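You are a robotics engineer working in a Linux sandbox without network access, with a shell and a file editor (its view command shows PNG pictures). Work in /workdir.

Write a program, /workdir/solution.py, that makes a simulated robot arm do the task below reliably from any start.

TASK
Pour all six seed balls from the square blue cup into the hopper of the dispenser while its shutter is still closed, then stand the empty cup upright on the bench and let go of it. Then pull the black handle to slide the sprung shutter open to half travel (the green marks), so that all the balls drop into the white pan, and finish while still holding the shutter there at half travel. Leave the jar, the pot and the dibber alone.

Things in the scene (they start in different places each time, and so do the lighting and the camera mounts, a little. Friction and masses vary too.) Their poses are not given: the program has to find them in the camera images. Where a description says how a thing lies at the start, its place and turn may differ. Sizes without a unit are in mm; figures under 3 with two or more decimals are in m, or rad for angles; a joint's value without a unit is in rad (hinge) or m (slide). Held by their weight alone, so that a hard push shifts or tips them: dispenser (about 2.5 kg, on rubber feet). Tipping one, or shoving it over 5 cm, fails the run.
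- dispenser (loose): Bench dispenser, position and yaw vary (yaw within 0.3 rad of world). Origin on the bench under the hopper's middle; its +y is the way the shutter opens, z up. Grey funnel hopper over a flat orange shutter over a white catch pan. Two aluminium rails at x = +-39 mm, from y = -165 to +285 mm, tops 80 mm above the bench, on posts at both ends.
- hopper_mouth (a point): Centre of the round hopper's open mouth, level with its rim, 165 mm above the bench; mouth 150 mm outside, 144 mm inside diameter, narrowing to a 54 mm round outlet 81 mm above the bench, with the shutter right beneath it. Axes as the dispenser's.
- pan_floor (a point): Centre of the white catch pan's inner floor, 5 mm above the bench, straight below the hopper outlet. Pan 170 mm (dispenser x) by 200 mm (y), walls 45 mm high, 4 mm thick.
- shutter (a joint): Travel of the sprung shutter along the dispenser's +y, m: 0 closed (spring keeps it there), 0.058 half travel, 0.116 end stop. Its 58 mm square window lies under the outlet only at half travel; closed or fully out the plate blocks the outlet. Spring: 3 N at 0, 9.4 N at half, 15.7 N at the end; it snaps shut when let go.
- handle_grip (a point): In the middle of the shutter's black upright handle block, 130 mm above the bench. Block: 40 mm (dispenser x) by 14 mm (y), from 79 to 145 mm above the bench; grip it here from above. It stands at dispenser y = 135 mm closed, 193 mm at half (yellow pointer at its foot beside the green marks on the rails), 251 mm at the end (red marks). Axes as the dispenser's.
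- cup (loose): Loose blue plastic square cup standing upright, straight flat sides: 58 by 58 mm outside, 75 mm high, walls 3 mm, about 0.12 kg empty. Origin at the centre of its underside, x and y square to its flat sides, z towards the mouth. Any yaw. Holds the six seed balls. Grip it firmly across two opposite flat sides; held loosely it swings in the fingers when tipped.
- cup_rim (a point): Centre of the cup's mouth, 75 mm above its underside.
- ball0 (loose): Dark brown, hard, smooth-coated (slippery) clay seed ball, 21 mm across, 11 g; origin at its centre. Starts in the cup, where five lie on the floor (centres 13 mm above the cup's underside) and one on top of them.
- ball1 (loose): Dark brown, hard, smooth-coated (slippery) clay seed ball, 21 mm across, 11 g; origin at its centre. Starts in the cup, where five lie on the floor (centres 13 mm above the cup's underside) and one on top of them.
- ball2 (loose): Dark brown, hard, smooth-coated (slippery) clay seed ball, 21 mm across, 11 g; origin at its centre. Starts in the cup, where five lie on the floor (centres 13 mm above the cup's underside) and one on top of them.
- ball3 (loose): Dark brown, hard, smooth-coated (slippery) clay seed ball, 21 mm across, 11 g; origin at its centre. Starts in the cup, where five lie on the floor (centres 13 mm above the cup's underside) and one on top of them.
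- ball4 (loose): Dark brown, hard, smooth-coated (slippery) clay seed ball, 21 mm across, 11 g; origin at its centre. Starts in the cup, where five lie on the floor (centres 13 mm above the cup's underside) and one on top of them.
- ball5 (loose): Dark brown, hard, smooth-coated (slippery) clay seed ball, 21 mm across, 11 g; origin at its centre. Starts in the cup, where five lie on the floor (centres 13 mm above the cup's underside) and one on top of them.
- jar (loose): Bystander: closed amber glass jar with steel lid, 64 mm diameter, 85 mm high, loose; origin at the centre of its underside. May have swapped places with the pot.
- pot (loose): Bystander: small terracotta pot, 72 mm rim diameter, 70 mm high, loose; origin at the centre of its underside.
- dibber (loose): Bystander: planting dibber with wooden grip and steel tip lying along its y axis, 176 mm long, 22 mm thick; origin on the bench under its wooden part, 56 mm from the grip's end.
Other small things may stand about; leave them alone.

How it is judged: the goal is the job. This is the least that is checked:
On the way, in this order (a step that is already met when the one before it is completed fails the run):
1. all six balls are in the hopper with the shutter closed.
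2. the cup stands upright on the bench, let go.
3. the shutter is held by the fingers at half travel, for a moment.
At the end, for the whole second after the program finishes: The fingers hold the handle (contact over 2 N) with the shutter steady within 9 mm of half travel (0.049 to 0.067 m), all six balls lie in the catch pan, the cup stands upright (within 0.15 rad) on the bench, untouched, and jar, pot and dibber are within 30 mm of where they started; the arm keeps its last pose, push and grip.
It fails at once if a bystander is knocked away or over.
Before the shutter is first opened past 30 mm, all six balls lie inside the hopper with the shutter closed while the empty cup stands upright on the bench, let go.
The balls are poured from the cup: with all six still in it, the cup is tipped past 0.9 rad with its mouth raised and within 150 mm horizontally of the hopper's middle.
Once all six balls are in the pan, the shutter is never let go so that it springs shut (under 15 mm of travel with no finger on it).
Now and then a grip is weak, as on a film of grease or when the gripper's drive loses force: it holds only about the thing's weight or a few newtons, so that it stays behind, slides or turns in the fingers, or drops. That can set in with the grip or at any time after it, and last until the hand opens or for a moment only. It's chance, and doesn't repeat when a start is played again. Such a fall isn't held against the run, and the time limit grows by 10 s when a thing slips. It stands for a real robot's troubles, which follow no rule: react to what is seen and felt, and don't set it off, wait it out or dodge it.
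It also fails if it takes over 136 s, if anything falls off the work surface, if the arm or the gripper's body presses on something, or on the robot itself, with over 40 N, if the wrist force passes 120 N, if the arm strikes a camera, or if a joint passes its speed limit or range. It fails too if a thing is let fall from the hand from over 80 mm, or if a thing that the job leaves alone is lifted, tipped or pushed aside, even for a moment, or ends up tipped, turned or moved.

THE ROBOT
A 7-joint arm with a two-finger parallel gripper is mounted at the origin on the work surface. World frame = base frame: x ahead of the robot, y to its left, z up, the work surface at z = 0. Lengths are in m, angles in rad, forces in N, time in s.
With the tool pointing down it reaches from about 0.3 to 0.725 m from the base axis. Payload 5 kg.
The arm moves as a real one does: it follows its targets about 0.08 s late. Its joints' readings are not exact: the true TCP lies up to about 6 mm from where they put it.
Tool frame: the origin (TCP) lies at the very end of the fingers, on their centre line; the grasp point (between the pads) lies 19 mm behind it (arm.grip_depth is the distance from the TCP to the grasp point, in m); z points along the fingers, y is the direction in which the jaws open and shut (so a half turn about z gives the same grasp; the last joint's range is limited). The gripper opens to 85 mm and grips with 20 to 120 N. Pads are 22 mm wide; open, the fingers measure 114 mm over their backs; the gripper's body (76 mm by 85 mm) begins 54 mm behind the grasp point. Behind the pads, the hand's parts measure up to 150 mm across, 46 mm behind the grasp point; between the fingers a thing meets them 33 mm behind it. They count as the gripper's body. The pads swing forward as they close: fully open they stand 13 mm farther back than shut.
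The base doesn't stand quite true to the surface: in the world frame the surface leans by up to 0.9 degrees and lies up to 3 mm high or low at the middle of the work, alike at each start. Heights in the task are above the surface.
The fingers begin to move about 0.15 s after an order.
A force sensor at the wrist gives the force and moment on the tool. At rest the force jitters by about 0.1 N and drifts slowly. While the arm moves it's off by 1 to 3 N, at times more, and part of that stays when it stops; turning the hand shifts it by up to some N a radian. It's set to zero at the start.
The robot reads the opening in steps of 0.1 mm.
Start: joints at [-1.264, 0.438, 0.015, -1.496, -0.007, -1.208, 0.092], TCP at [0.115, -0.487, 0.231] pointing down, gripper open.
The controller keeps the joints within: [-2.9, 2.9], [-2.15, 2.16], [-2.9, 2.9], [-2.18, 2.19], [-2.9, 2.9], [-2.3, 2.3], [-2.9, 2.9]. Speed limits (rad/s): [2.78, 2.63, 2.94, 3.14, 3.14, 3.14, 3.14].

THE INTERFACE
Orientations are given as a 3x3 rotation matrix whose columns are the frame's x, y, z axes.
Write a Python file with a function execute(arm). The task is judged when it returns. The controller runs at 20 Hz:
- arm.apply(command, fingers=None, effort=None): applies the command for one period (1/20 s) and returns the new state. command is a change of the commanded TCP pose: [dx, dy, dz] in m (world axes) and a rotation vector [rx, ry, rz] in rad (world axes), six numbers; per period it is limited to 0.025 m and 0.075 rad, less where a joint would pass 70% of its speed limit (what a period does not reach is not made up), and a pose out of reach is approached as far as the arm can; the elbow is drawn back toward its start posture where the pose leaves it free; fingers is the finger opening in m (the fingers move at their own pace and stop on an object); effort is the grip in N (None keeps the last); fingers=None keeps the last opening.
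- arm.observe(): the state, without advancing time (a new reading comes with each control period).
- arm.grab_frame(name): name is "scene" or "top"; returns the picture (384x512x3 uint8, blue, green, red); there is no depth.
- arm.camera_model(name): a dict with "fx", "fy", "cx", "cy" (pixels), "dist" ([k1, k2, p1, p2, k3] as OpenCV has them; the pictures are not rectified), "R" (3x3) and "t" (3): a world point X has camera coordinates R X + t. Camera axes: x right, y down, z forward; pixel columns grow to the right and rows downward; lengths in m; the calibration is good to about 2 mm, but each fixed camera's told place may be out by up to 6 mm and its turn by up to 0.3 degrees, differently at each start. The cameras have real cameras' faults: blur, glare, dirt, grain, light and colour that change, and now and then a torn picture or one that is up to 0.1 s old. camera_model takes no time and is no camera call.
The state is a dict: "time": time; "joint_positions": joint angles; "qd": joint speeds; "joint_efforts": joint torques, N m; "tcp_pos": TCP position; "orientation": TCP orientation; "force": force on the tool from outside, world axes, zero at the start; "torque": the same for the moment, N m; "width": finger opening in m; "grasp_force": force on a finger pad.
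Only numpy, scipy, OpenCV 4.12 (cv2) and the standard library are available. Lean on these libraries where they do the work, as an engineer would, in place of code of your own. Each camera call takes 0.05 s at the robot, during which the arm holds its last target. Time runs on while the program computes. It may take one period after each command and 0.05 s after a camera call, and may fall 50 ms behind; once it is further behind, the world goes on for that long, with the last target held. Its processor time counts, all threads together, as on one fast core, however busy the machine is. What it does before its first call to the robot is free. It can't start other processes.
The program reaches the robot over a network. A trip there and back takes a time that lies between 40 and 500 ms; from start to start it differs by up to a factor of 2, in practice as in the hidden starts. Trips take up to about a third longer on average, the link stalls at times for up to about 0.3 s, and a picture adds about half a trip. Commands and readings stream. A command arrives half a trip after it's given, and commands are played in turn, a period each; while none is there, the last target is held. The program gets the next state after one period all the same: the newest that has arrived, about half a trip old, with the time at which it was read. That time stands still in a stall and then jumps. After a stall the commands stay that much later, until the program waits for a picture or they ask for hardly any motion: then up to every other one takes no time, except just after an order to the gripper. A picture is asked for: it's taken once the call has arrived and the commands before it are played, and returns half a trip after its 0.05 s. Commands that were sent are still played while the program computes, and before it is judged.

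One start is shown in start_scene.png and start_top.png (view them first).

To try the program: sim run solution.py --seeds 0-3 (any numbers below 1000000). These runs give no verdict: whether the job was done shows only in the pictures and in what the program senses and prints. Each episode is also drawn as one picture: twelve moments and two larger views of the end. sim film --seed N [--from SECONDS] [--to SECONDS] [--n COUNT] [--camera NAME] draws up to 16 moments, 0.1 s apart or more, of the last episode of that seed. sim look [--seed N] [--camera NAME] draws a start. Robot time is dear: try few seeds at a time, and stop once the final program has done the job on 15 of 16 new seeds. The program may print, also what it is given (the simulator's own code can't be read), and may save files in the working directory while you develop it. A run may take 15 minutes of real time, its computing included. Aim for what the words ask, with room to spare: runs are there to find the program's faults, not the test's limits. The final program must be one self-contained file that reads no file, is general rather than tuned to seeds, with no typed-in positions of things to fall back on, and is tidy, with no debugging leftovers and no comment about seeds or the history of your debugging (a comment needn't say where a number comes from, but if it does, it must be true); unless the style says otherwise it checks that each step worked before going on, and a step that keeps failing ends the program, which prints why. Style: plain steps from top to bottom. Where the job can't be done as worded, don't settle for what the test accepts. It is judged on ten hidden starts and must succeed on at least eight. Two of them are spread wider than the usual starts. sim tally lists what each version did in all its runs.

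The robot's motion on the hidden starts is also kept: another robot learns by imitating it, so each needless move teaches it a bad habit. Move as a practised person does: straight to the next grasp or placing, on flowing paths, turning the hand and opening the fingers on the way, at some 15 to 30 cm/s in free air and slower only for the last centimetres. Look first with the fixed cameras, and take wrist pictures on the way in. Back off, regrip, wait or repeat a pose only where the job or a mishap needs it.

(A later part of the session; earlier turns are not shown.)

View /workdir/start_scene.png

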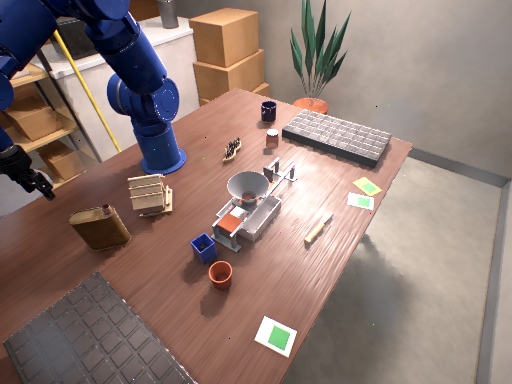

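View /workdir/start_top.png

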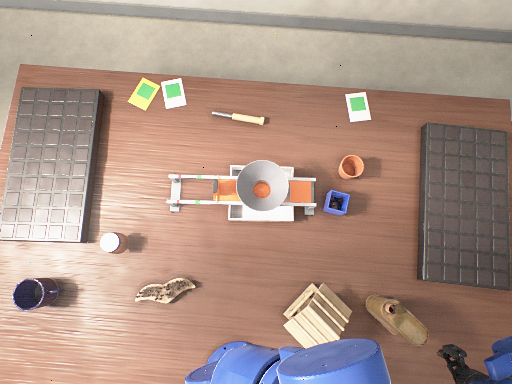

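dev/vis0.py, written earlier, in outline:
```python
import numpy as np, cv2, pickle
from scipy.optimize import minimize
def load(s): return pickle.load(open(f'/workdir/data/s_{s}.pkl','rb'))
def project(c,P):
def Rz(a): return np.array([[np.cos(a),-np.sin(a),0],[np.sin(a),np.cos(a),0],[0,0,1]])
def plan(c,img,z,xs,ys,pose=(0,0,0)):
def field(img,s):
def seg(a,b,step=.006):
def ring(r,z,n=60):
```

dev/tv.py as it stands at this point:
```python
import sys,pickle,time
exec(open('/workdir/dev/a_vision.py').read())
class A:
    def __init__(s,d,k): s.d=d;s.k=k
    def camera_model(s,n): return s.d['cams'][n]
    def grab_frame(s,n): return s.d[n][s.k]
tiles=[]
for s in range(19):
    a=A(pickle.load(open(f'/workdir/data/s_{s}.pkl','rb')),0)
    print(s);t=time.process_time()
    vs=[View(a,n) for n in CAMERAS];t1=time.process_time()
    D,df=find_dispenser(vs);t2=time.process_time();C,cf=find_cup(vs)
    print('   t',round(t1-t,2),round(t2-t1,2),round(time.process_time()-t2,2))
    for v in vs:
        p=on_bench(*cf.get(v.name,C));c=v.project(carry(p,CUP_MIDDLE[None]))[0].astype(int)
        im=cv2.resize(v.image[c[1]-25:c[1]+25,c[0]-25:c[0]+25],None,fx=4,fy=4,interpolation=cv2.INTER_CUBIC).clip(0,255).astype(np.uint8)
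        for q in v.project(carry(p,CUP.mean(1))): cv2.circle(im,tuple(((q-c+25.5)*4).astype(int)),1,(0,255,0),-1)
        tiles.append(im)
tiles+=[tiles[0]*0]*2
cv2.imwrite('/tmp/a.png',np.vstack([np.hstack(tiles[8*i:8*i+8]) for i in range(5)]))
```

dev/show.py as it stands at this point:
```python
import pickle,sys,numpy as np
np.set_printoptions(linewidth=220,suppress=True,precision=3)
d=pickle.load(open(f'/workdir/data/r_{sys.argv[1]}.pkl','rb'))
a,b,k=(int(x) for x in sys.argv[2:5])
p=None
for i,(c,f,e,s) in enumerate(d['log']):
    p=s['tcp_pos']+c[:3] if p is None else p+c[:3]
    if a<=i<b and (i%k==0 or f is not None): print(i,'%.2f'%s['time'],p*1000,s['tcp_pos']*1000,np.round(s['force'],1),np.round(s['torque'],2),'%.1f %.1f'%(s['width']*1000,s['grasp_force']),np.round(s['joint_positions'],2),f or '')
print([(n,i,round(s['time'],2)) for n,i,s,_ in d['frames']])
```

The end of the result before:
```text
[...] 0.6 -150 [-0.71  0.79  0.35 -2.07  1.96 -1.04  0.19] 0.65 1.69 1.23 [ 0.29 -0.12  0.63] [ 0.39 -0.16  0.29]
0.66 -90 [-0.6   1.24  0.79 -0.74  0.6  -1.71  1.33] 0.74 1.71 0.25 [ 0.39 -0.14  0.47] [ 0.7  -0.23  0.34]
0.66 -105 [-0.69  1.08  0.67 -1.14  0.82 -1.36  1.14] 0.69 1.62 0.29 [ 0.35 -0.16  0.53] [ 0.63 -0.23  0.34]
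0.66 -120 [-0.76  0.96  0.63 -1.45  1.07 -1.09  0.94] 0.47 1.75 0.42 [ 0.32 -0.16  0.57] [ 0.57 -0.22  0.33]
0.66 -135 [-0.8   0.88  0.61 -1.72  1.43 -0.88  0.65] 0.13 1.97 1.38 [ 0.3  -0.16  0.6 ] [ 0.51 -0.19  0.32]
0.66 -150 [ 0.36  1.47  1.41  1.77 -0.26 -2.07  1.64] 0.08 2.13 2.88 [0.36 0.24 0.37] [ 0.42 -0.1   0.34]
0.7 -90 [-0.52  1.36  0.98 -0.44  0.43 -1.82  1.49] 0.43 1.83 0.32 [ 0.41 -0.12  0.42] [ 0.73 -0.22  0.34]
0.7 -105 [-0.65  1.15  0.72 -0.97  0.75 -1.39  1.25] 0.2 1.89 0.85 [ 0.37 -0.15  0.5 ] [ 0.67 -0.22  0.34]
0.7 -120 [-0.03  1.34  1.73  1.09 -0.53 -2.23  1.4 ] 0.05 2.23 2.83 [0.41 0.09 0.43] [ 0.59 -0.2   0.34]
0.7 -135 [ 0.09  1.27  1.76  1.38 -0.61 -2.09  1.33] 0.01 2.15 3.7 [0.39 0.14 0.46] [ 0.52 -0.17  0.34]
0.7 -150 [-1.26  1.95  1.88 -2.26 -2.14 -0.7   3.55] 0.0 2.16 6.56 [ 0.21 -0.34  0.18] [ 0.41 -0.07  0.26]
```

```bash
cd /workdir; cat > dev/c_v1.py <<'E'

def execute(arm):
    views = [View(arm, n) for n in CAMERAS]
    D, _ = find_dispenser(views); C, _ = find_cup(views)
    hand = Hand(arm)
    want = heading(C) + np.radians(105) + np.pi
    yaw = want + (C[2] - want + np.pi/4) % (np.pi/2) - np.pi/4
    cup = on_bench(C[0], C[1], yaw); disp = on_bench(*D)
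    G = shift(-0.006, 0, 0.057) @ turn("y", np.pi - np.radians(30)) @ shift(z=arm.grip_depth) @ turn("z", np.pi)
    grasp = cup @ G
    over = cup @ shift(-0.02, 0, 0.17) @ G
    hand.move([leg(over), leg(cup @ shift(-0.01, 0, 0.045) @ G), leg(grasp, SLOW)])
    hand.wait(0.6); View(arm,'scene'); View(arm,'top')
    hand.step(hand.pose, 0.0, 50); hand.wait(1.2)
    print(hand.state['width'], hand.state['force'], hand.state['grasp_force'])
    psi = heading(D) - np.radians(95)
    def pour(t):
        return on_bench(D[0], D[1], psi) @ shift(-0.025, 0, HOPPER_HEIGHT+0.018+CUP_HEIGHT*max(np.cos(t),0)) @ turn("y", t) @ shift(-CUP_WIDTH/2, 0, -CUP_HEIGHT) @ G
    hand.move([leg(shift(z=0.02)@grasp, 0.1), leg(shift(z=0.19)@grasp), leg(pour(0.5))])
    View(arm,'scene'); View(arm,'top')
    hand.move([leg(pour(t), FAST, 1.0 if t<1.3 else 0.6) for t in np.linspace(0.6,1.92,10)])
    View(arm,'scene'); View(arm,'top')
    hand.move([leg(pour(t)) for t in np.linspace(1.8,0.5,10)]+[leg(shift(z=0.19)@grasp), leg(shift(z=0.025)@grasp), leg(grasp, SLOW)])
    hand.wait(0.6); print(hand.state['force'])
    hand.step(hand.pose, 0.085); hand.wait(0.5)
    H = lambda y,z: disp @ shift(0,y,z) @ turn("x", np.pi) @ shift(z=arm.grip_depth)
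    hand.move([leg(cup @ shift(-0.01, 0, 0.045) @ G, 0.15), leg(shift(z=0.19)@grasp), leg(H(0.145,0.24))])
    hand.step(hand.pose, 0.052)
    View(arm,'scene'); View(arm,'top')
    hand.move([leg(H(0.145,0.175)), leg(H(0.145,0.136),0.04)])
    hand.wait(0.6); print(hand.state['force']); View(arm,'scene')
    hand.step(hand.pose, 0.0, 50); hand.wait(1.0)
    print(hand.state['width'], hand.state['force'], hand.state['grasp_force'])
    hand.move([leg(H(0.193,0.136),SLOW)])
    hand.wait(1.0); print(hand.state['force'])
    View(arm,'scene'); View(arm,'top')
E
cat > dev/frames.py <<'E'
import pickle,sys,numpy as np,cv2
sys.path.insert(0,'/workdir/dev')
from vis0 import project
d=pickle.load(open(f'/workdir/data/r_{sys.argv[1]}.pkl','rb'))
t=[]
for n,i,s,f in d['frames'][2:]:
    c=project(d['cams'][n],s['tcp_pos'])
    im=cv2.resize(cv2.getRectSubPix(f,(130,130),tuple(c)),None,fx=3.5,fy=3.5,interpolation=cv2.INTER_CUBIC)
    cv2.putText(im,'%s %.1f'%(n,s['time']),(5,20),0,.7,(0,255,255),2);t.append(im)
t+=[t[0]*0]*(-len(t)%4)
cv2.imwrite('/tmp/a.png',np.vstack([np.hstack(t[i:i+4]) for i in range(0,len(t),4)]))
E
cat dev/a_vision.py dev/b_motion.py dev/c_v1.py dev/z_log.py > dev/v1.py; time sim run dev/v1.py --seeds 3; python3 dev/frames.py 02095053; python3 dev/show.py 02095053 0 1000 4
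```

View /tmp/a.png

```text
seed 3: ran (32.92 s, 0.12 s of it while the program computed)
  peaks (forces smoothed over 0.04 s; joint_speed as a share of its limit): {'wrist_N': 28.54, 'joint_speed': 0.5}
  printed:
       fit top [ 0.5741 -0.007   0.0513] 0.54
       fit scene [ 0.572  -0.0014  0.0426] 0.4
       fit top [ 0.4052 -0.3478  0.3525] 0.82
       fit scene [ 0.4022 -0.3395  0.324 ] 0.74
    0.057458999999999996 [-2.85279349  8.19938429 25.55922027] 55.11231601238251
    [ 0.27996071 -0.04718588 -1.78458672]
    [-0.77502312  0.0086824  -0.54795002]
    0.013160999999999999 [-2.32213012 -4.91837225 11.5169408 ] 51.42930507659912
    [-6.65784479 -9.47543142  3.94098834]
    TAG 02095053
seed 3 drawn, picture: /workdir/pics/film_21_3.png
1 run
0 0.99 [ 114.82  -486.246  230.774] [ 114.82  -486.246  230.774] [ 0.1 -0.2 -0.1] [ 0.01  0.   -0.01] 85.4 0.0 [-1.26  0.44  0.02 -1.5  -0.01 -1.21  0.09] 
4 1.19 [ 120.247 -483.214  230.392] [ 114.82  -486.245  230.767] [-0.1  0.1  0.1] [ 0.  0. -0.] 85.4 0.0 [-1.26  0.44  0.02 -1.5  -0.01 -1.21  0.09] 
8 1.39 [ 150.863 -466.111  228.235] [ 114.827 -486.246  230.775] [-0.   0.  -0.1] [-0. -0. -0.] 85.4 0.0 [-1.26  0.44  0.02 -1.5  -0.01 -1.21  0.09] 
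12 1.58 [ 197.164 -440.245  224.972] [ 121.732 -486.435  231.045] [-1.8 -1.8  0.8] [-0.06  0.05 -0.  ] 85.4 0.0 [-1.25  0.43  0.01 -1.51 -0.01 -1.18  0.11] 
16 1.77 [ 244.217 -413.958  221.657] [ 146.275 -471.704  228.83 ] [-0.6 -1.7  1.4] [-0.03  0.07 -0.01] 85.4 0.0 [-1.18  0.38  0.   -1.59 -0.01 -1.11  0.16] 
20 1.99 [ 291.271 -387.672  218.341] [ 199.022 -440.501  226.342] [-0.   1.1 -0.2] [0.11 0.03 0.  ] 85.4 0.0 [-1.02  0.3  -0.02 -1.74 -0.03 -0.95  0.29] 
24 2.17 [ 338.324 -361.385  215.026] [ 242.919 -416.285  224.244] [-0.9  1.  -1.8] [ 0.16  0.06 -0.  ] 85.4 0.0 [-0.86  0.25 -0.04 -1.85 -0.1  -0.82  0.45] 
28 2.39 [ 380.377 -338.425  206.174] [ 293.784 -387.57   220.836] [-2.3 -0.2  2.6] [ 0.21  0.07 -0.  ] 85.4 0.0 [-0.66  0.23 -0.07 -1.95 -0.23 -0.69  0.71] 
32 2.58 [ 398.348 -331.484  170.66 ] [ 340.044 -362.292  222.032] [ 0.7 -0.9 -2.3] [ 0.25  0.09 -0.  ] 85.4 0.0 [-0.46  0.23 -0.12 -2.01 -0.4  -0.6   0.99] 
36 2.79 [ 400.628 -334.925  119.286] [ 386.639 -336.211  214.181] [ 0.7 -0.8  0.5] [0.31 0.09 0.03] 85.4 0.0 [-0.23  0.29 -0.21 -2.05 -0.6  -0.51  1.3 ] 
40 2.98 [ 401.87  -338.457   83.26 ] [ 407.665 -326.92   180.657] [ 0.6  0.5 -0.5] [0.34 0.09 0.03] 85.4 0.0 [-0.11  0.42 -0.33 -2.08 -0.72 -0.37  1.49] 
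44 3.18 [ 402.909 -341.411   66.596] [ 406.517 -333.125  127.777] [-1.4  0.2 -1.7] [ 0.33  0.15 -0.01] 85.4 0.0 [-0.02  0.61 -0.48 -2.1  -0.76 -0.16  1.59] 
48 3.39 [ 403.908 -344.251   53.049] [ 398.133 -337.833   84.036] [-1.6 -1.7 -1.6] [ 0.34  0.16 -0.03] 85.4 0.0 [ 0.04  0.79 -0.58 -2.1  -0.69 -0.01  1.59] 
52 3.58 [ 404.637 -346.323   43.164] [ 402.392 -338.19    68.291] [-0.9  0.5 -0.1] [0.33 0.11 0.01] 85.4 0.0 [ 0.04  0.84 -0.59 -2.09 -0.6   0.03  1.53] 
56 3.77 [ 404.809 -346.812   40.829] [ 405.602 -340.194   57.878] [0.4 0.3 0.4] [ 0.33  0.12 -0.  ] 85.4 0.0 [ 0.04  0.88 -0.59 -2.07 -0.52  0.06  1.47] 
60 3.98 [ 404.811 -346.817   40.809] [ 404.384 -345.377   48.513] [ 0.1 -0.8 -0.2] [ 0.31  0.13 -0.01] 85.4 0.0 [ 0.04  0.91 -0.59 -2.06 -0.44  0.07  1.4 ] 
64 4.19 [ 404.811 -346.817   40.809] [ 406.543 -346.205   46.052] [ 0.2  0.3 -0.9] [ 0.33  0.13 -0.  ] 85.4 0.0 [ 0.03  0.92 -0.58 -2.05 -0.38  0.07  1.34] 
68 4.38 [ 404.811 -346.817   40.809] [ 407.063 -346.3     43.703] [-0.6 -0.5 -0.3] [ 0.32  0.13 -0.  ] 85.4 0.0 [ 0.03  0.92 -0.57 -2.04 -0.32  0.06  1.29] 
70 5.54 [ 404.811 -346.817   40.809] [ 405.083 -347.092   41.198] [-0.2 -0.  -0.6] [0.32 0.12 0.  ] 85.4 0.0 [ 0.02  0.92 -0.56 -2.02 -0.22  0.04  1.18] 
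72 5.64 [ 404.811 -346.817   40.809] [ 405.09  -347.095   41.2  ] [-0.2 -0.  -0.6] [ 0.33  0.12 -0.01] 85.4 0.0 [ 0.02  0.92 -0.56 -2.02 -0.22  0.04  1.18] 
76 5.84 [ 404.811 -346.817   40.809] [ 404.938 -347.11    41.182] [-0.2 -0.2 -0.6] [0.33 0.11 0.  ] 85.4 0.0 [ 0.02  0.92 -0.56 -2.02 -0.22  0.04  1.18] 
80 6.03 [ 404.811 -346.817   40.809] [ 403.464 -347.625   41.198] [-0.3 -0.1 -0.5] [ 0.32  0.1  -0.  ] 73.2 0.0 [ 0.02  0.92 -0.55 -2.02 -0.18  0.03  1.15] 
84 6.22 [ 404.811 -346.817   40.809] [ 404.143 -347.689   40.823] [-0.3  2.3  5.4] [0.26 0.02 0.07] 57.5 51.8 [ 0.02  0.92 -0.55 -2.01 -0.15  0.02  1.12] 
88 6.43 [ 404.811 -346.817   40.809] [ 404.119 -347.902   40.784] [-2.2  6.8 19.9] [-0.12 -0.15  0.02] 57.5 54.4 [ 0.02  0.92 -0.55 -2.   -0.12  0.02  1.08] 
92 6.64 [ 404.811 -346.817   40.809] [ 404.176 -347.991   40.77 ] [-3.   8.1 24.9] [-0.25 -0.26 -0.  ] 57.5 55.0 [ 0.02  0.92 -0.55 -2.   -0.09  0.01  1.05] 
96 6.82 [ 404.811 -346.817   40.864] [ 404.198 -348.041   40.761] [-3.1  8.2 26.4] [-0.29 -0.31 -0.  ] 57.5 55.2 [ 0.02  0.92 -0.55 -1.99 -0.06  0.01  1.03] 
100 7.03 [ 404.811 -346.817   45.293] [ 404.219 -348.09    40.767] [-3.3  8.2 26.9] [-0.32 -0.35 -0.01] 57.5 55.3 [ 0.02  0.92 -0.55 -1.99 -0.04  0.    1.  ] 
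104 7.24 [ 404.811 -346.817   68.327] [ 404.228 -348.098   40.755] [-2.   7.8 25.9] [-0.27 -0.54  0.05] 57.5 55.2 [ 0.02  0.92 -0.55 -1.99 -0.01  0.    0.98] 
108 7.43 [ 404.811 -346.817  114.903] [ 401.702 -347.171   41.526] [-0.1 -0.1 -3.7] [ 0.53  0.21 -0.02] 57.5 53.5 [ 0.02  0.91 -0.55 -1.98  0.   -0.02  0.96] 
112 7.62 [ 404.835 -346.76   168.747] [ 404.11  -345.004   57.492] [ 1.5  0.4 -3.5] [0.53 0.09 0.05] 57.5 53.6 [ 0.02  0.87 -0.55 -1.98  0.01 -0.06  0.94] 
116 7.84 [ 408.169 -338.987  214.295] [ 402.917 -345.494  102.797] [-1.7 -3.  -2.3] [ 0.51  0.19 -0.01] 57.5 53.6 [ 0.05  0.77 -0.59 -1.95 -0.01 -0.18  0.92] 
120 8.02 [ 423.169 -304.014  230.267] [ 404.612 -345.556  152.147] [-1.3 -0.9 -1. ] [ 0.49  0.18 -0.  ] 57.5 53.6 [ 0.08  0.67 -0.63 -1.91 -0.04 -0.31  0.9 ] 
124 8.24 [ 444.228 -254.913  230.877] [ 406.747 -341.026  208.772] [-1.2 -0.8 -1.7] [ 0.4   0.2  -0.03] 57.5 53.6 [ 0.12  0.56 -0.66 -1.84 -0.08 -0.48  0.9 ] 
128 8.43 [ 465.513 -205.285  230.914] [ 416.68  -317.017  231.802] [-0.2 -2.3 -1.6] [ 0.44  0.16 -0.01] 57.5 53.6 [ 0.17  0.53 -0.67 -1.78 -0.08 -0.61  0.97] 
132 8.62 [ 486.798 -155.657  230.951] [ 435.271 -273.803  237.139] [-0.3 -0.6 -1.9] [ 0.42  0.15 -0.01] 57.5 53.6 [ 0.23  0.53 -0.64 -1.71 -0.07 -0.74  1.07] 
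136 8.84 [ 508.083 -106.029  230.988] [ 460.873 -216.7    237.561] [-1.4  0.7 -2.8] [0.35 0.11 0.  ] 57.5 53.6 [ 0.28  0.54 -0.59 -1.62 -0.04 -0.88  1.19] 
140 9.04 [529.368 -56.401 231.024] [ 482.444 -167.511  237.879] [ 0.8  2.3 -3. ] [ 0.3   0.09 -0.  ] 57.5 53.6 [ 0.3   0.55 -0.53 -1.54 -0.01 -0.99  1.3 ] 
144 9.23 [550.654  -6.773 231.061] [ 503.305 -120.11   238.315] [ 0.4  0.7 -3.2] [ 0.24  0.06 -0.01] 57.5 53.6 [ 0.3   0.57 -0.47 -1.45  0.02 -1.08  1.4 ] 
148 9.44 [569.952  38.222 231.095] [525.947 -68.44  238.79 ] [-1.6 -0.5 -1.8] [0.17 0.04 0.  ] 57.5 53.6 [ 0.31  0.6  -0.4  -1.35  0.05 -1.18  1.5 ] 
152 9.63 [578.467  58.075 231.11 ] [546.831 -18.996 239.228] [-1.2  0.1 -1.4] [0.1  0.03 0.  ] 57.5 53.6 [ 0.31  0.63 -0.33 -1.26  0.08 -1.25  1.6 ] 
156 10.87 [579.051  59.438 231.111] [579.119  58.719 231.625] [ 0.1 -0.5 -2.8] [0.   0.   0.01] 57.5 53.6 [ 0.28  0.7  -0.18 -1.1   0.09 -1.36  1.79] 
160 11.07 [579.084  59.783 231.104] [579.12   58.672 231.631] [ 0.1 -0.4 -2.6] [ 0.01 -0.01 -0.  ] 57.5 53.6 [ 0.28  0.7  -0.18 -1.1   0.09 -1.36  1.79] 
164 11.27 [579.238  61.406 230.684] [578.315  57.893 230.79 ] [-0.4 -0.4 -2.8] [-0.01 -0.   -0.  ] 57.5 53.6 [ 0.28  0.7  -0.18 -1.11  0.09 -1.36  1.79] 
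168 11.45 [579.372  62.815 228.855] [576.229  60.129 226.698] [-0.6  0.6 -3. ] [ 0.06 -0.03 -0.01] 57.5 53.6 [ 0.27  0.69 -0.15 -1.12  0.09 -1.36  1.79] 
172 11.67 [579.356  62.647 225.294] [576.547  62.842 228.107] [ 0.4 -0.2 -2.8] [-0.11 -0.    0.  ] 57.5 53.6 [ 0.17  0.66 -0.1  -1.15  0.17 -1.33  1.71] 
176 11.85 [579.227  61.293 221.022] [576.777  62.618 228.777] [ 0.7  0.3 -3.3] [-0.33  0.01 -0.  ] 57.5 53.6 [ 0.02  0.63 -0.02 -1.19  0.3  -1.32  1.59] 
180 12.07 [579.053  59.454 217.019] [580.685  60.163 229.525] [-0.4 -0.8 -2.4] [-0.52  0.07  0.01] 57.5 53.6 [-0.17  0.62  0.07 -1.23  0.47 -1.32  1.42] 
184 12.25 [578.831  57.119 213.283] [581.355  57.225 226.292] [-0.5 -0.3 -0.4] [-0.7   0.08 -0.  ] 57.5 53.6 [-0.3   0.66  0.14 -1.25  0.59 -1.34  1.31] 
188 12.47 [578.56   54.26  211.498] [580.704  55.504 219.963] [-0.4 -0.5 -2.9] [-0.81  0.09  0.  ] 57.5 53.6 [-0.41  0.71  0.2  -1.26  0.67 -1.37  1.21] 
192 12.67 [578.243  50.919 213.035] [580.353  54.13  216.243] [ 0.3  0.1 -1.6] [-0.89  0.08 -0.02] 57.5 53.6 [-0.5   0.76  0.26 -1.27  0.73 -1.4   1.14] 
196 12.87 [577.891  47.203 216.255] [577.963  52.303 212.501] [-0.1 -0.5 -2.6] [-0.98  0.09 -0.01] 57.5 53.6 [-0.58  0.82  0.32 -1.27  0.77 -1.44  1.09] 
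200 13.06 [577.635  44.501 218.389] [576.041  50.258 212.47 ] [ 0.1 -0.8 -1.7] [-1.02  0.09  0.  ] 57.5 53.6 [-0.64  0.89  0.37 -1.26  0.81 -1.48  1.05] 
204 13.27 [577.583  43.96  218.803] [576.042  46.552 215.79 ] [-0.9 -0.8 -4. ] [-1.29  0.14 -0.03] 57.5 53.8 [-0.71  0.96  0.43 -1.24  0.84 -1.53  1.02] 
208 14.48 [577.595  44.089 218.707] [577.395  44.333 219.85 ] [-0.1 -0.4 -1.6] [-0.96  0.08  0.  ] 57.4 66.4 [-0.76  1.03  0.5  -1.22  0.85 -1.57  1.  ] 
212 14.68 [577.856  46.841 216.524] [577.42   43.735 219.825] [-0.4 -0.6 -1.8] [-0.95  0.09  0.  ] 57.4 66.4 [-0.77  1.03  0.5  -1.22  0.85 -1.57  1.  ] 
216 14.90 [578.452  53.121 212.948] [578.035  41.402 217.177] [-0.3 -1.4 -1.9] [-0.97  0.09 -0.03] 57.4 66.4 [-0.77  1.03  0.51 -1.22  0.85 -1.56  1.01] 
220 15.11 [578.97   58.585 216.06 ] [578.919  45.153 214.615] [ 0.9  0.2 -0.4] [-0.93  0.08 -0.01] 57.4 66.2 [-0.75  0.97  0.5  -1.25  0.81 -1.51  1.04] 
224 15.30 [579.283  61.881 222.941] [579.51   50.078 212.512] [-0.6 -2.4 -2. ] [-0.91  0.08 -0.01] 57.4 66.2 [-0.67  0.84  0.45 -1.29  0.73 -1.42  1.11] 
228 15.47 [579.372  62.815 227.999] [579.831  55.448 216.902] [-0.1 -0.4 -1.9] [-0.76  0.06 -0.01] 57.4 66.2 [-0.56  0.73  0.39 -1.31  0.64 -1.35  1.21] 
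232 15.70 [578.662  60.111 230.518] [577.467  60.717 223.724] [ 2.  -1.2 -2. ] [-0.57  0.06  0.01] 57.4 66.1 [-0.38  0.61  0.31 -1.31  0.45 -1.29  1.42] 
236 15.88 [569.996  38.576 231.073] [576.564  61.831 227.551] [ 0.4 -0.8 -1.7] [-0.38  0.03 -0.01] 57.4 66.1 [-0.22  0.57  0.26 -1.29  0.27 -1.27  1.59] 
240 16.09 [550.672  -6.731 231.061] [580.389  61.276 233.618] [-1.7  0.  -2.8] [-0.12  0.02 -0.01] 57.4 66.1 [-0.02  0.56  0.2  -1.26  0.04 -1.29  1.79] 
244 16.27 [529.387 -56.359 231.025] [577.244  50.235 236.214] [2.3 1.8 1.7] [ 0.15 -0.14 -0.  ] 57.4 66.1 [ 0.08  0.57  0.15 -1.26 -0.09 -1.3   1.86] 
248 16.50 [ 508.102 -105.986  230.988] [550.3    -2.451 228.044] [-1.2 -0.4 -2. ] [0.11 0.02 0.  ] 57.4 66.1 [ 0.08  0.53  0.09 -1.37 -0.16 -1.25  1.8 ] 
252 16.70 [ 486.817 -155.614  230.951] [530.161 -53.739 230.876] [-0.6 -2.4  0.3] [0.13 0.02 0.01] 57.4 66.1 [ 0.06  0.48  0.04 -1.47 -0.2  -1.18  1.71] 
256 16.89 [ 465.531 -205.242  230.914] [ 510.23 -101.36  230.52] [-0.9  1.7 -3.5] [ 0.2   0.04 -0.  ] 57.4 66.1 [ 0.05  0.44 -0.01 -1.57 -0.24 -1.11  1.63] 
260 17.10 [ 444.246 -254.87   230.877] [ 488.752 -153.168  230.535] [ 0.4  1.7 -0.8] [0.26 0.07 0.01] 57.4 66.1 [ 0.02  0.4  -0.07 -1.67 -0.3  -1.01  1.54] 
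264 17.27 [ 423.186 -303.974  230.27 ] [ 470.714 -196.75   230.6  ] [ 1.  -2.1 -4.6] [ 0.31  0.08 -0.  ] 57.4 66.1 [-0.    0.38 -0.12 -1.74 -0.35 -0.92  1.47] 
268 17.50 [ 408.177 -338.969  214.322] [ 447.554 -252.79   230.684] [-0.3 -0.9 -3.3] [0.36 0.12 0.  ] 57.4 66.1 [-0.05  0.35 -0.18 -1.83 -0.42 -0.8   1.38] 
272 17.70 [ 404.835 -346.76   168.793] [ 427.253 -302.048  230.206] [ 2.8  0.6 -0.4] [ 0.39  0.16 -0.  ] 57.4 66.1 [-0.09  0.35 -0.25 -1.9  -0.48 -0.67  1.31] 
276 17.90 [ 404.811 -346.817  115.16 ] [ 414.022 -337.909  220.081] [-2.6 -1.2 -1.6] [ 0.32  0.19 -0.03] 57.4 66.1 [-0.12  0.37 -0.31 -1.96 -0.54 -0.52  1.28] 
280 18.10 [ 404.811 -346.817   71.775] [ 409.408 -347.143  172.651] [-3.4 -0.3 -1.5] [ 0.43  0.19 -0.01] 57.4 66.1 [-0.1   0.49 -0.39 -2.02 -0.59 -0.34  1.36] 
284 18.28 [ 404.811 -346.817   50.926] [ 408.843 -346.522  122.439] [ 1.4  0.5 -1.3] [0.44 0.19 0.  ] 57.4 66.1 [-0.03  0.65 -0.49 -2.05 -0.6  -0.16  1.42] 
288 18.48 [ 404.811 -346.817   42.218] [ 407.032 -346.404   76.987] [-0.7  0.9 -2.1] [0.47 0.17 0.01] 57.4 66.1 [ 0.01  0.81 -0.56 -2.05 -0.52 -0.02  1.43] 
292 18.68 [ 404.811 -346.817   40.809] [ 402.447 -344.476   49.782] [-0.6  0.5 -2.8] [0.49 0.16 0.01] 57.4 66.1 [ 0.02  0.89 -0.57 -2.05 -0.44  0.04  1.38] 
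296 18.88 [ 404.811 -346.817   40.809] [ 401.986 -346.362   43.019] [ 0.1  0.3 -2.3] [ 0.45  0.15 -0.  ] 57.4 66.1 [ 0.02  0.91 -0.57 -2.05 -0.37  0.06  1.33] 
300 19.10 [ 404.811 -346.817   40.809] [ 404.505 -349.308   43.843] [-0.4 -0.3 -2. ] [ 0.43  0.18 -0.01] 57.4 66.1 [ 0.02  0.92 -0.57 -2.04 -0.31  0.06  1.27] 
304 19.30 [ 404.811 -346.817   40.809] [ 405.851 -347.5     42.309] [ 0.3 -0.  -1.8] [0.47 0.16 0.  ] 57.4 66.1 [ 0.02  0.92 -0.56 -2.03 -0.26  0.05  1.22] 
305 19.35 [ 404.811 -346.817   40.809] [ 405.806 -347.135   41.905] [-0.3 -0.4 -1.6] [0.46 0.17 0.01] 57.4 66.1 [ 0.02  0.92 -0.56 -2.03 -0.24  0.04  1.21] 0.085
308 19.50 [ 404.811 -346.817   40.809] [ 405.311 -347.112   41.528] [-0.  -0.6 -2. ] [ 0.46  0.16 -0.  ] 57.4 66.1 [ 0.02  0.92 -0.56 -2.02 -0.21  0.04  1.18] 
312 19.66 [ 404.811 -346.817   40.809] [ 405.071 -347.004   41.179] [-0.3 -1.2  2.5] [-0.01  0.16 -0.04] 57.4 66.3 [ 0.02  0.92 -0.55 -2.01 -0.18  0.03  1.15] 
316 19.87 [ 404.811 -346.817   40.809] [ 404.829 -346.772   40.732] [ 0.2 -0.  -0.2] [0.32 0.12 0.01] 69.0 0.0 [ 0.02  0.92 -0.55 -2.01 -0.14  0.02  1.11] 
320 20.10 [ 404.562 -346.108   44.186] [ 404.749 -346.476   40.317] [ 0.1  0.  -0.4] [0.32 0.12 0.  ] 85.0 0.0 [ 0.02  0.92 -0.55 -2.   -0.11  0.02  1.07] 
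324 20.30 [ 403.204 -342.25    63.587] [ 404.635 -346.456   40.198] [-0.2  0.3 -0.4] [ 0.32  0.11 -0.01] 85.0 0.0 [ 0.02  0.92 -0.55 -2.   -0.08  0.01  1.04] 
328 20.49 [ 402.199 -339.39   100.516] [ 402.909 -346.024   41.603] [-0.4 -0.4 -0.1] [0.33 0.12 0.  ] 85.0 0.0 [ 0.02  0.91 -0.55 -1.99 -0.05 -0.    1.02] 
332 20.70 [ 402.99  -341.64   151.187] [ 402.669 -339.713   59.816] [-2.2 -1.6 -1.8] [ 0.35  0.12 -0.  ] 85.0 0.0 [ 0.04  0.86 -0.56 -1.99 -0.04 -0.05  0.99] 
336 20.90 [ 405.099 -342.088  201.99 ] [ 401.863 -336.767   98.506] [-0.6  0.6  1. ] [ 0.34  0.14 -0.  ] 85.0 0.0 [ 0.07  0.77 -0.59 -1.98 -0.04 -0.15  0.97] 
340 21.09 [ 414.407 -317.493  227.704] [ 403.415 -338.683  147.544] [-0.9 -0.7 -1.2] [ 0.33  0.13 -0.  ] 85.0 0.0 [ 0.09  0.67 -0.62 -1.93 -0.07 -0.29  0.95] 
344 21.29 [ 430.637 -268.816  229.288] [ 406.123 -340.419  200.58 ] [-0.4 -0.2  0.3] [ 0.26  0.12 -0.01] 85.0 0.0 [ 0.11  0.56 -0.64 -1.87 -0.11 -0.44  0.93] 
348 21.49 [ 447.608 -217.562  228.288] [ 410.724 -323.311  231.442] [0.5 0.8 1.5] [ 0.21  0.15 -0.02] 85.0 0.0 [ 0.14  0.49 -0.64 -1.83 -0.14 -0.55  0.9 ] 
352 21.70 [ 464.578 -166.307  227.289] [ 428.069 -270.449  231.322] [0.3 0.7 2.3] [ 0.28  0.14 -0.  ] 85.0 0.0 [ 0.2   0.44 -0.57 -1.83 -0.16 -0.63  0.85] 
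356 21.90 [ 481.548 -115.053  226.289] [ 445.594 -218.515  230.056] [ 0.6  1.7 -1.5] [ 0.23  0.14 -0.01] 85.0 0.0 [ 0.23  0.4  -0.49 -1.82 -0.16 -0.71  0.8 ] 
360 22.10 [498.519 -63.799 225.29 ] [ 462.945 -169.028  230.147] [-0.  -0.2 -0.9] [ 0.18  0.14 -0.01] 85.0 0.0 [ 0.25  0.39 -0.41 -1.79 -0.16 -0.78  0.74] 
364 22.28 [515.489 -12.544 224.291] [ 478.837 -122.041  229.549] [-1.8  0.4  0.6] [0.17 0.13 0.  ] 85.0 0.0 [ 0.26  0.38 -0.33 -1.74 -0.14 -0.85  0.68] 
368 22.50 [532.46   38.71  223.291] [498.634 -66.045 233.285] [-1.8 -0.4  1.2] [ 0.11  0.12 -0.01] 85.0 0.0 [ 0.26  0.39 -0.23 -1.67 -0.12 -0.94  0.6 ] 
372 22.70 [549.373  89.792 222.295] [515.89  -12.706 232.666] [-0.7 -0.6  1.8] [ 0.09  0.11 -0.01] 85.0 0.0 [ 0.26  0.42 -0.14 -1.59 -0.1  -1.02  0.52] 
376 22.90 [562.568 129.642 221.518] [532.797  39.57  232.013] [-1.9  1.3 -0.6] [ 0.05  0.08 -0.  ] 85.0 0.0 [ 0.25  0.46 -0.05 -1.49 -0.08 -1.11  0.45] 
380 23.10 [566.17  140.523 221.306] [549.764  90.337 231.575] [-2.2  1.5 -1.1] [ 0.02  0.06 -0.01] 85.0 0.0 [ 0.25  0.52  0.04 -1.38 -0.07 -1.2   0.39] 
382 23.19 [566.215 140.66  221.303] [557.103 112.455 230.963] [0.4 0.4 0.4] [0.04 0.03 0.  ] 85.0 0.0 [ 0.25  0.55  0.08 -1.32 -0.07 -1.24  0.36] 0.052
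384 24.32 [566.215 140.66  221.153] [566.419 139.653 222.11 ] [-0.5 -0.1 -0.2] [-0.01  0.    0.01] 52.0 0.0 [ 0.24  0.61  0.13 -1.23 -0.08 -1.31  0.32] 
388 24.52 [566.215 140.66  209.474] [566.368 140.769 221.961] [-0.5 -0.  -0.2] [-0.01  0.01 -0.  ] 52.0 0.0 [ 0.24  0.61  0.13 -1.23 -0.08 -1.31  0.32] 
392 24.72 [566.215 140.66  173.345] [566.331 140.764 221.783] [-0.4 -0.2 -0.3] [-0.    0.02  0.01] 52.0 0.0 [ 0.24  0.61  0.13 -1.23 -0.08 -1.31  0.32] 
396 24.91 [566.215 140.66  150.556] [569.309 142.493 213.148] [0.  0.1 1. ] [ 0.02 -0.02  0.  ] 52.0 0.0 [ 0.24  0.62  0.13 -1.24 -0.08 -1.28  0.32] 
400 25.12 [566.215 140.66  141.933] [567.202 139.573 171.857] [-0.4  1.  -2.5] [-0.01  0.   -0.01] 52.0 0.0 [ 0.24  0.65  0.12 -1.31 -0.08 -1.19  0.32] 
404 25.31 [566.215 140.66  133.933] [566.526 139.023 149.721] [-0.8 -0.9 -0.1] [-0.    0.01 -0.  ] 52.0 0.0 [ 0.25  0.68  0.11 -1.33 -0.08 -1.14  0.32] 
408 25.52 [566.215 140.66  125.948] [567.391 140.15  143.389] [-0.7 -0.2 -0.2] [0.   0.02 0.  ] 52.0 0.0 [ 0.25  0.68  0.11 -1.35 -0.08 -1.11  0.32] 
412 25.73 [566.215 140.66  119.427] [566.564 140.456 134.122] [-1.   0.2 -0.1] [-0.    0.02 -0.01] 52.0 0.0 [ 0.26  0.69  0.1  -1.36 -0.07 -1.09  0.32] 
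416 25.93 [566.215 140.66  117.359] [566.282 140.29  125.535] [-0.5 -0.4 -0.1] [0.   0.01 0.  ] 52.0 0.0 [ 0.26  0.7   0.1  -1.36 -0.07 -1.08  0.32] 
420 26.12 [566.215 140.66  117.303] [566.196 140.287 119.888] [-0.8  0.7 -0.6] [0.   0.01 0.  ] 52.0 0.0 [ 0.26  0.71  0.1  -1.37 -0.07 -1.06  0.32] 
424 26.32 [566.215 140.66  117.303] [566.176 140.281 117.731] [-0.6  0.1 -0.4] [0.01 0.02 0.  ] 52.0 0.0 [ 0.26  0.71  0.1  -1.37 -0.07 -1.06  0.32] 
428 26.52 [566.215 140.66  117.303] [566.134 140.277 117.756] [-0.9  0.1 -0.4] [-0.    0.01  0.  ] 52.0 0.0 [ 0.26  0.71  0.09 -1.37 -0.07 -1.06  0.32] 
431 27.18 [566.215 140.66  117.303] [565.912 140.184 117.821] [-0.5 -0.1 -0.4] [-0.01  0.01 -0.  ] 52.0 0.0 [ 0.26  0.71  0.09 -1.37 -0.07 -1.06  0.32] 
432 27.21 [566.215 140.66  117.303] [565.908 140.173 117.819] [-0.7 -0.  -0.4] [-0.    0.02  0.  ] 52.0 0.0 [ 0.26  0.71  0.09 -1.37 -0.07 -1.06  0.32] 
436 27.45 [566.215 140.66  117.303] [565.859 140.169 117.678] [-0.7  0.1 -0.6] [-0.    0.02  0.  ] 52.0 0.0 [ 0.26  0.71  0.09 -1.37 -0.07 -1.06  0.32] 
440 27.62 [566.215 140.66  117.303] [565.586 140.092 116.917] [-0.5  0.  -0.9] [0.   0.01 0.  ] 50.6 0.0 [ 0.26  0.72  0.09 -1.37 -0.07 -1.06  0.32] 
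444 27.85 [566.215 140.66  117.303] [565.745 138.842 117.083] [-0.9 -6.2  4.6] [-1.01 -0.   -0.04] 17.5 2.3 [ 0.26  0.72  0.09 -1.37 -0.07 -1.06  0.32] 
448 28.03 [566.215 140.66  117.303] [565.814 138.356 117.188] [-2.8 -3.9 13. ] [-1.08  0.36 -0.27] 13.2 51.7 [ 0.26  0.72  0.09 -1.37 -0.07 -1.06  0.32] 
452 28.23 [566.215 140.66  117.303] [565.81  138.272 117.21 ] [-2.  -5.1 10.7] [-1.19  0.24 -0.27] 13.2 51.3 [ 0.26  0.72  0.09 -1.37 -0.07 -1.06  0.32] 
456 28.44 [566.14  142.273 117.303] [565.75  138.412 117.252] [ 0.3 -4.7  7.4] [-1.12 -0.14 -0.29] 13.2 50.9 [ 0.26  0.72  0.09 -1.37 -0.07 -1.06  0.32] 
460 28.65 [565.712 151.372 117.303] [565.671 138.572 117.245] [ 2.8 -4.4  7.2] [-1.12 -0.62 -0.24] 13.2 50.8 [ 0.26  0.72  0.09 -1.37 -0.07 -1.06  0.32] 
464 28.83 [565.066 165.133 117.303] [565.604 139.723 117.359] [ 3.3 -4.8 -4.3] [-1.2  -0.76 -0.37] 13.2 49.4 [ 0.27  0.72  0.09 -1.37 -0.07 -1.06  0.32] 
468 29.06 [564.426 178.758 117.303] [565.661 149.278 117.121] [-11.8  -7.1  11.3] [-1.7   2.31 -0.34] 13.2 51.4 [ 0.28  0.72  0.09 -1.36 -0.07 -1.06  0.34] 
472 29.25 [564.027 187.255 117.303] [565.043 161.956 117.076] [-8.3 -7.   7.7] [-1.93  1.58 -0.19] 13.2 50.7 [ 0.3   0.73  0.09 -1.35 -0.07 -1.06  0.36] 
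476 29.45 [563.964 188.607 117.303] [564.486 174.381 116.995] [-6.1 -8.9  4.7] [-2.16  1.24 -0.02] 13.2 50.3 [ 0.32  0.73  0.09 -1.34 -0.07 -1.07  0.38] 
480 29.65 [563.964 188.607 117.303] [564.203 181.66  116.924] [-7.  -9.4  4.2] [-2.13  1.32 -0.  ] 13.2 50.4 [ 0.34  0.74  0.09 -1.33 -0.07 -1.07  0.39] 
484 29.84 [563.964 188.607 117.303] [564.153 182.605 116.932] [-6.7 -9.4  3.9] [-2.1   1.27  0.03] 13.2 50.2 [ 0.34  0.74  0.09 -1.33 -0.07 -1.07  0.4 ] 
488 30.05 [563.964 188.607 117.303] [564.143 182.596 116.922] [-6.7 -9.5  3.9] [-2.11  1.27  0.04] 13.2 50.2 [ 0.34  0.74  0.09 -1.33 -0.07 -1.07  0.4 ] 
492 30.23 [563.964 188.607 117.303] [564.157 182.597 116.93 ] [-6.7 -9.5  3.9] [-2.1   1.27  0.03] 13.2 50.2 [ 0.34  0.74  0.09 -1.33 -0.07 -1.07  0.4 ] 
496 30.45 [563.964 188.607 117.303] [564.159 182.591 116.94 ] [-6.7 -9.5  3.9] [-2.11  1.27  0.04] 13.2 50.2 [ 0.34  0.74  0.09 -1.33 -0.07 -1.07  0.4 ] 
[('top', 0, 0.34), ('scene', 0, 0.82), ('scene', 70, 4.97), ('top', 70, 5.49), ('scene', 156, 10.3), ('top', 156, 10.82), ('scene', 206, 13.86), ('top', 206, 14.35), ('scene', 383, 23.73), ('top', 383, 24.22), ('scene', 431, 27.14), ('scene', 497, 30.96), ('top', 497, 31.46)]

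real	0m56.196s
user	0m0.033s
sys	0m0.010s
```

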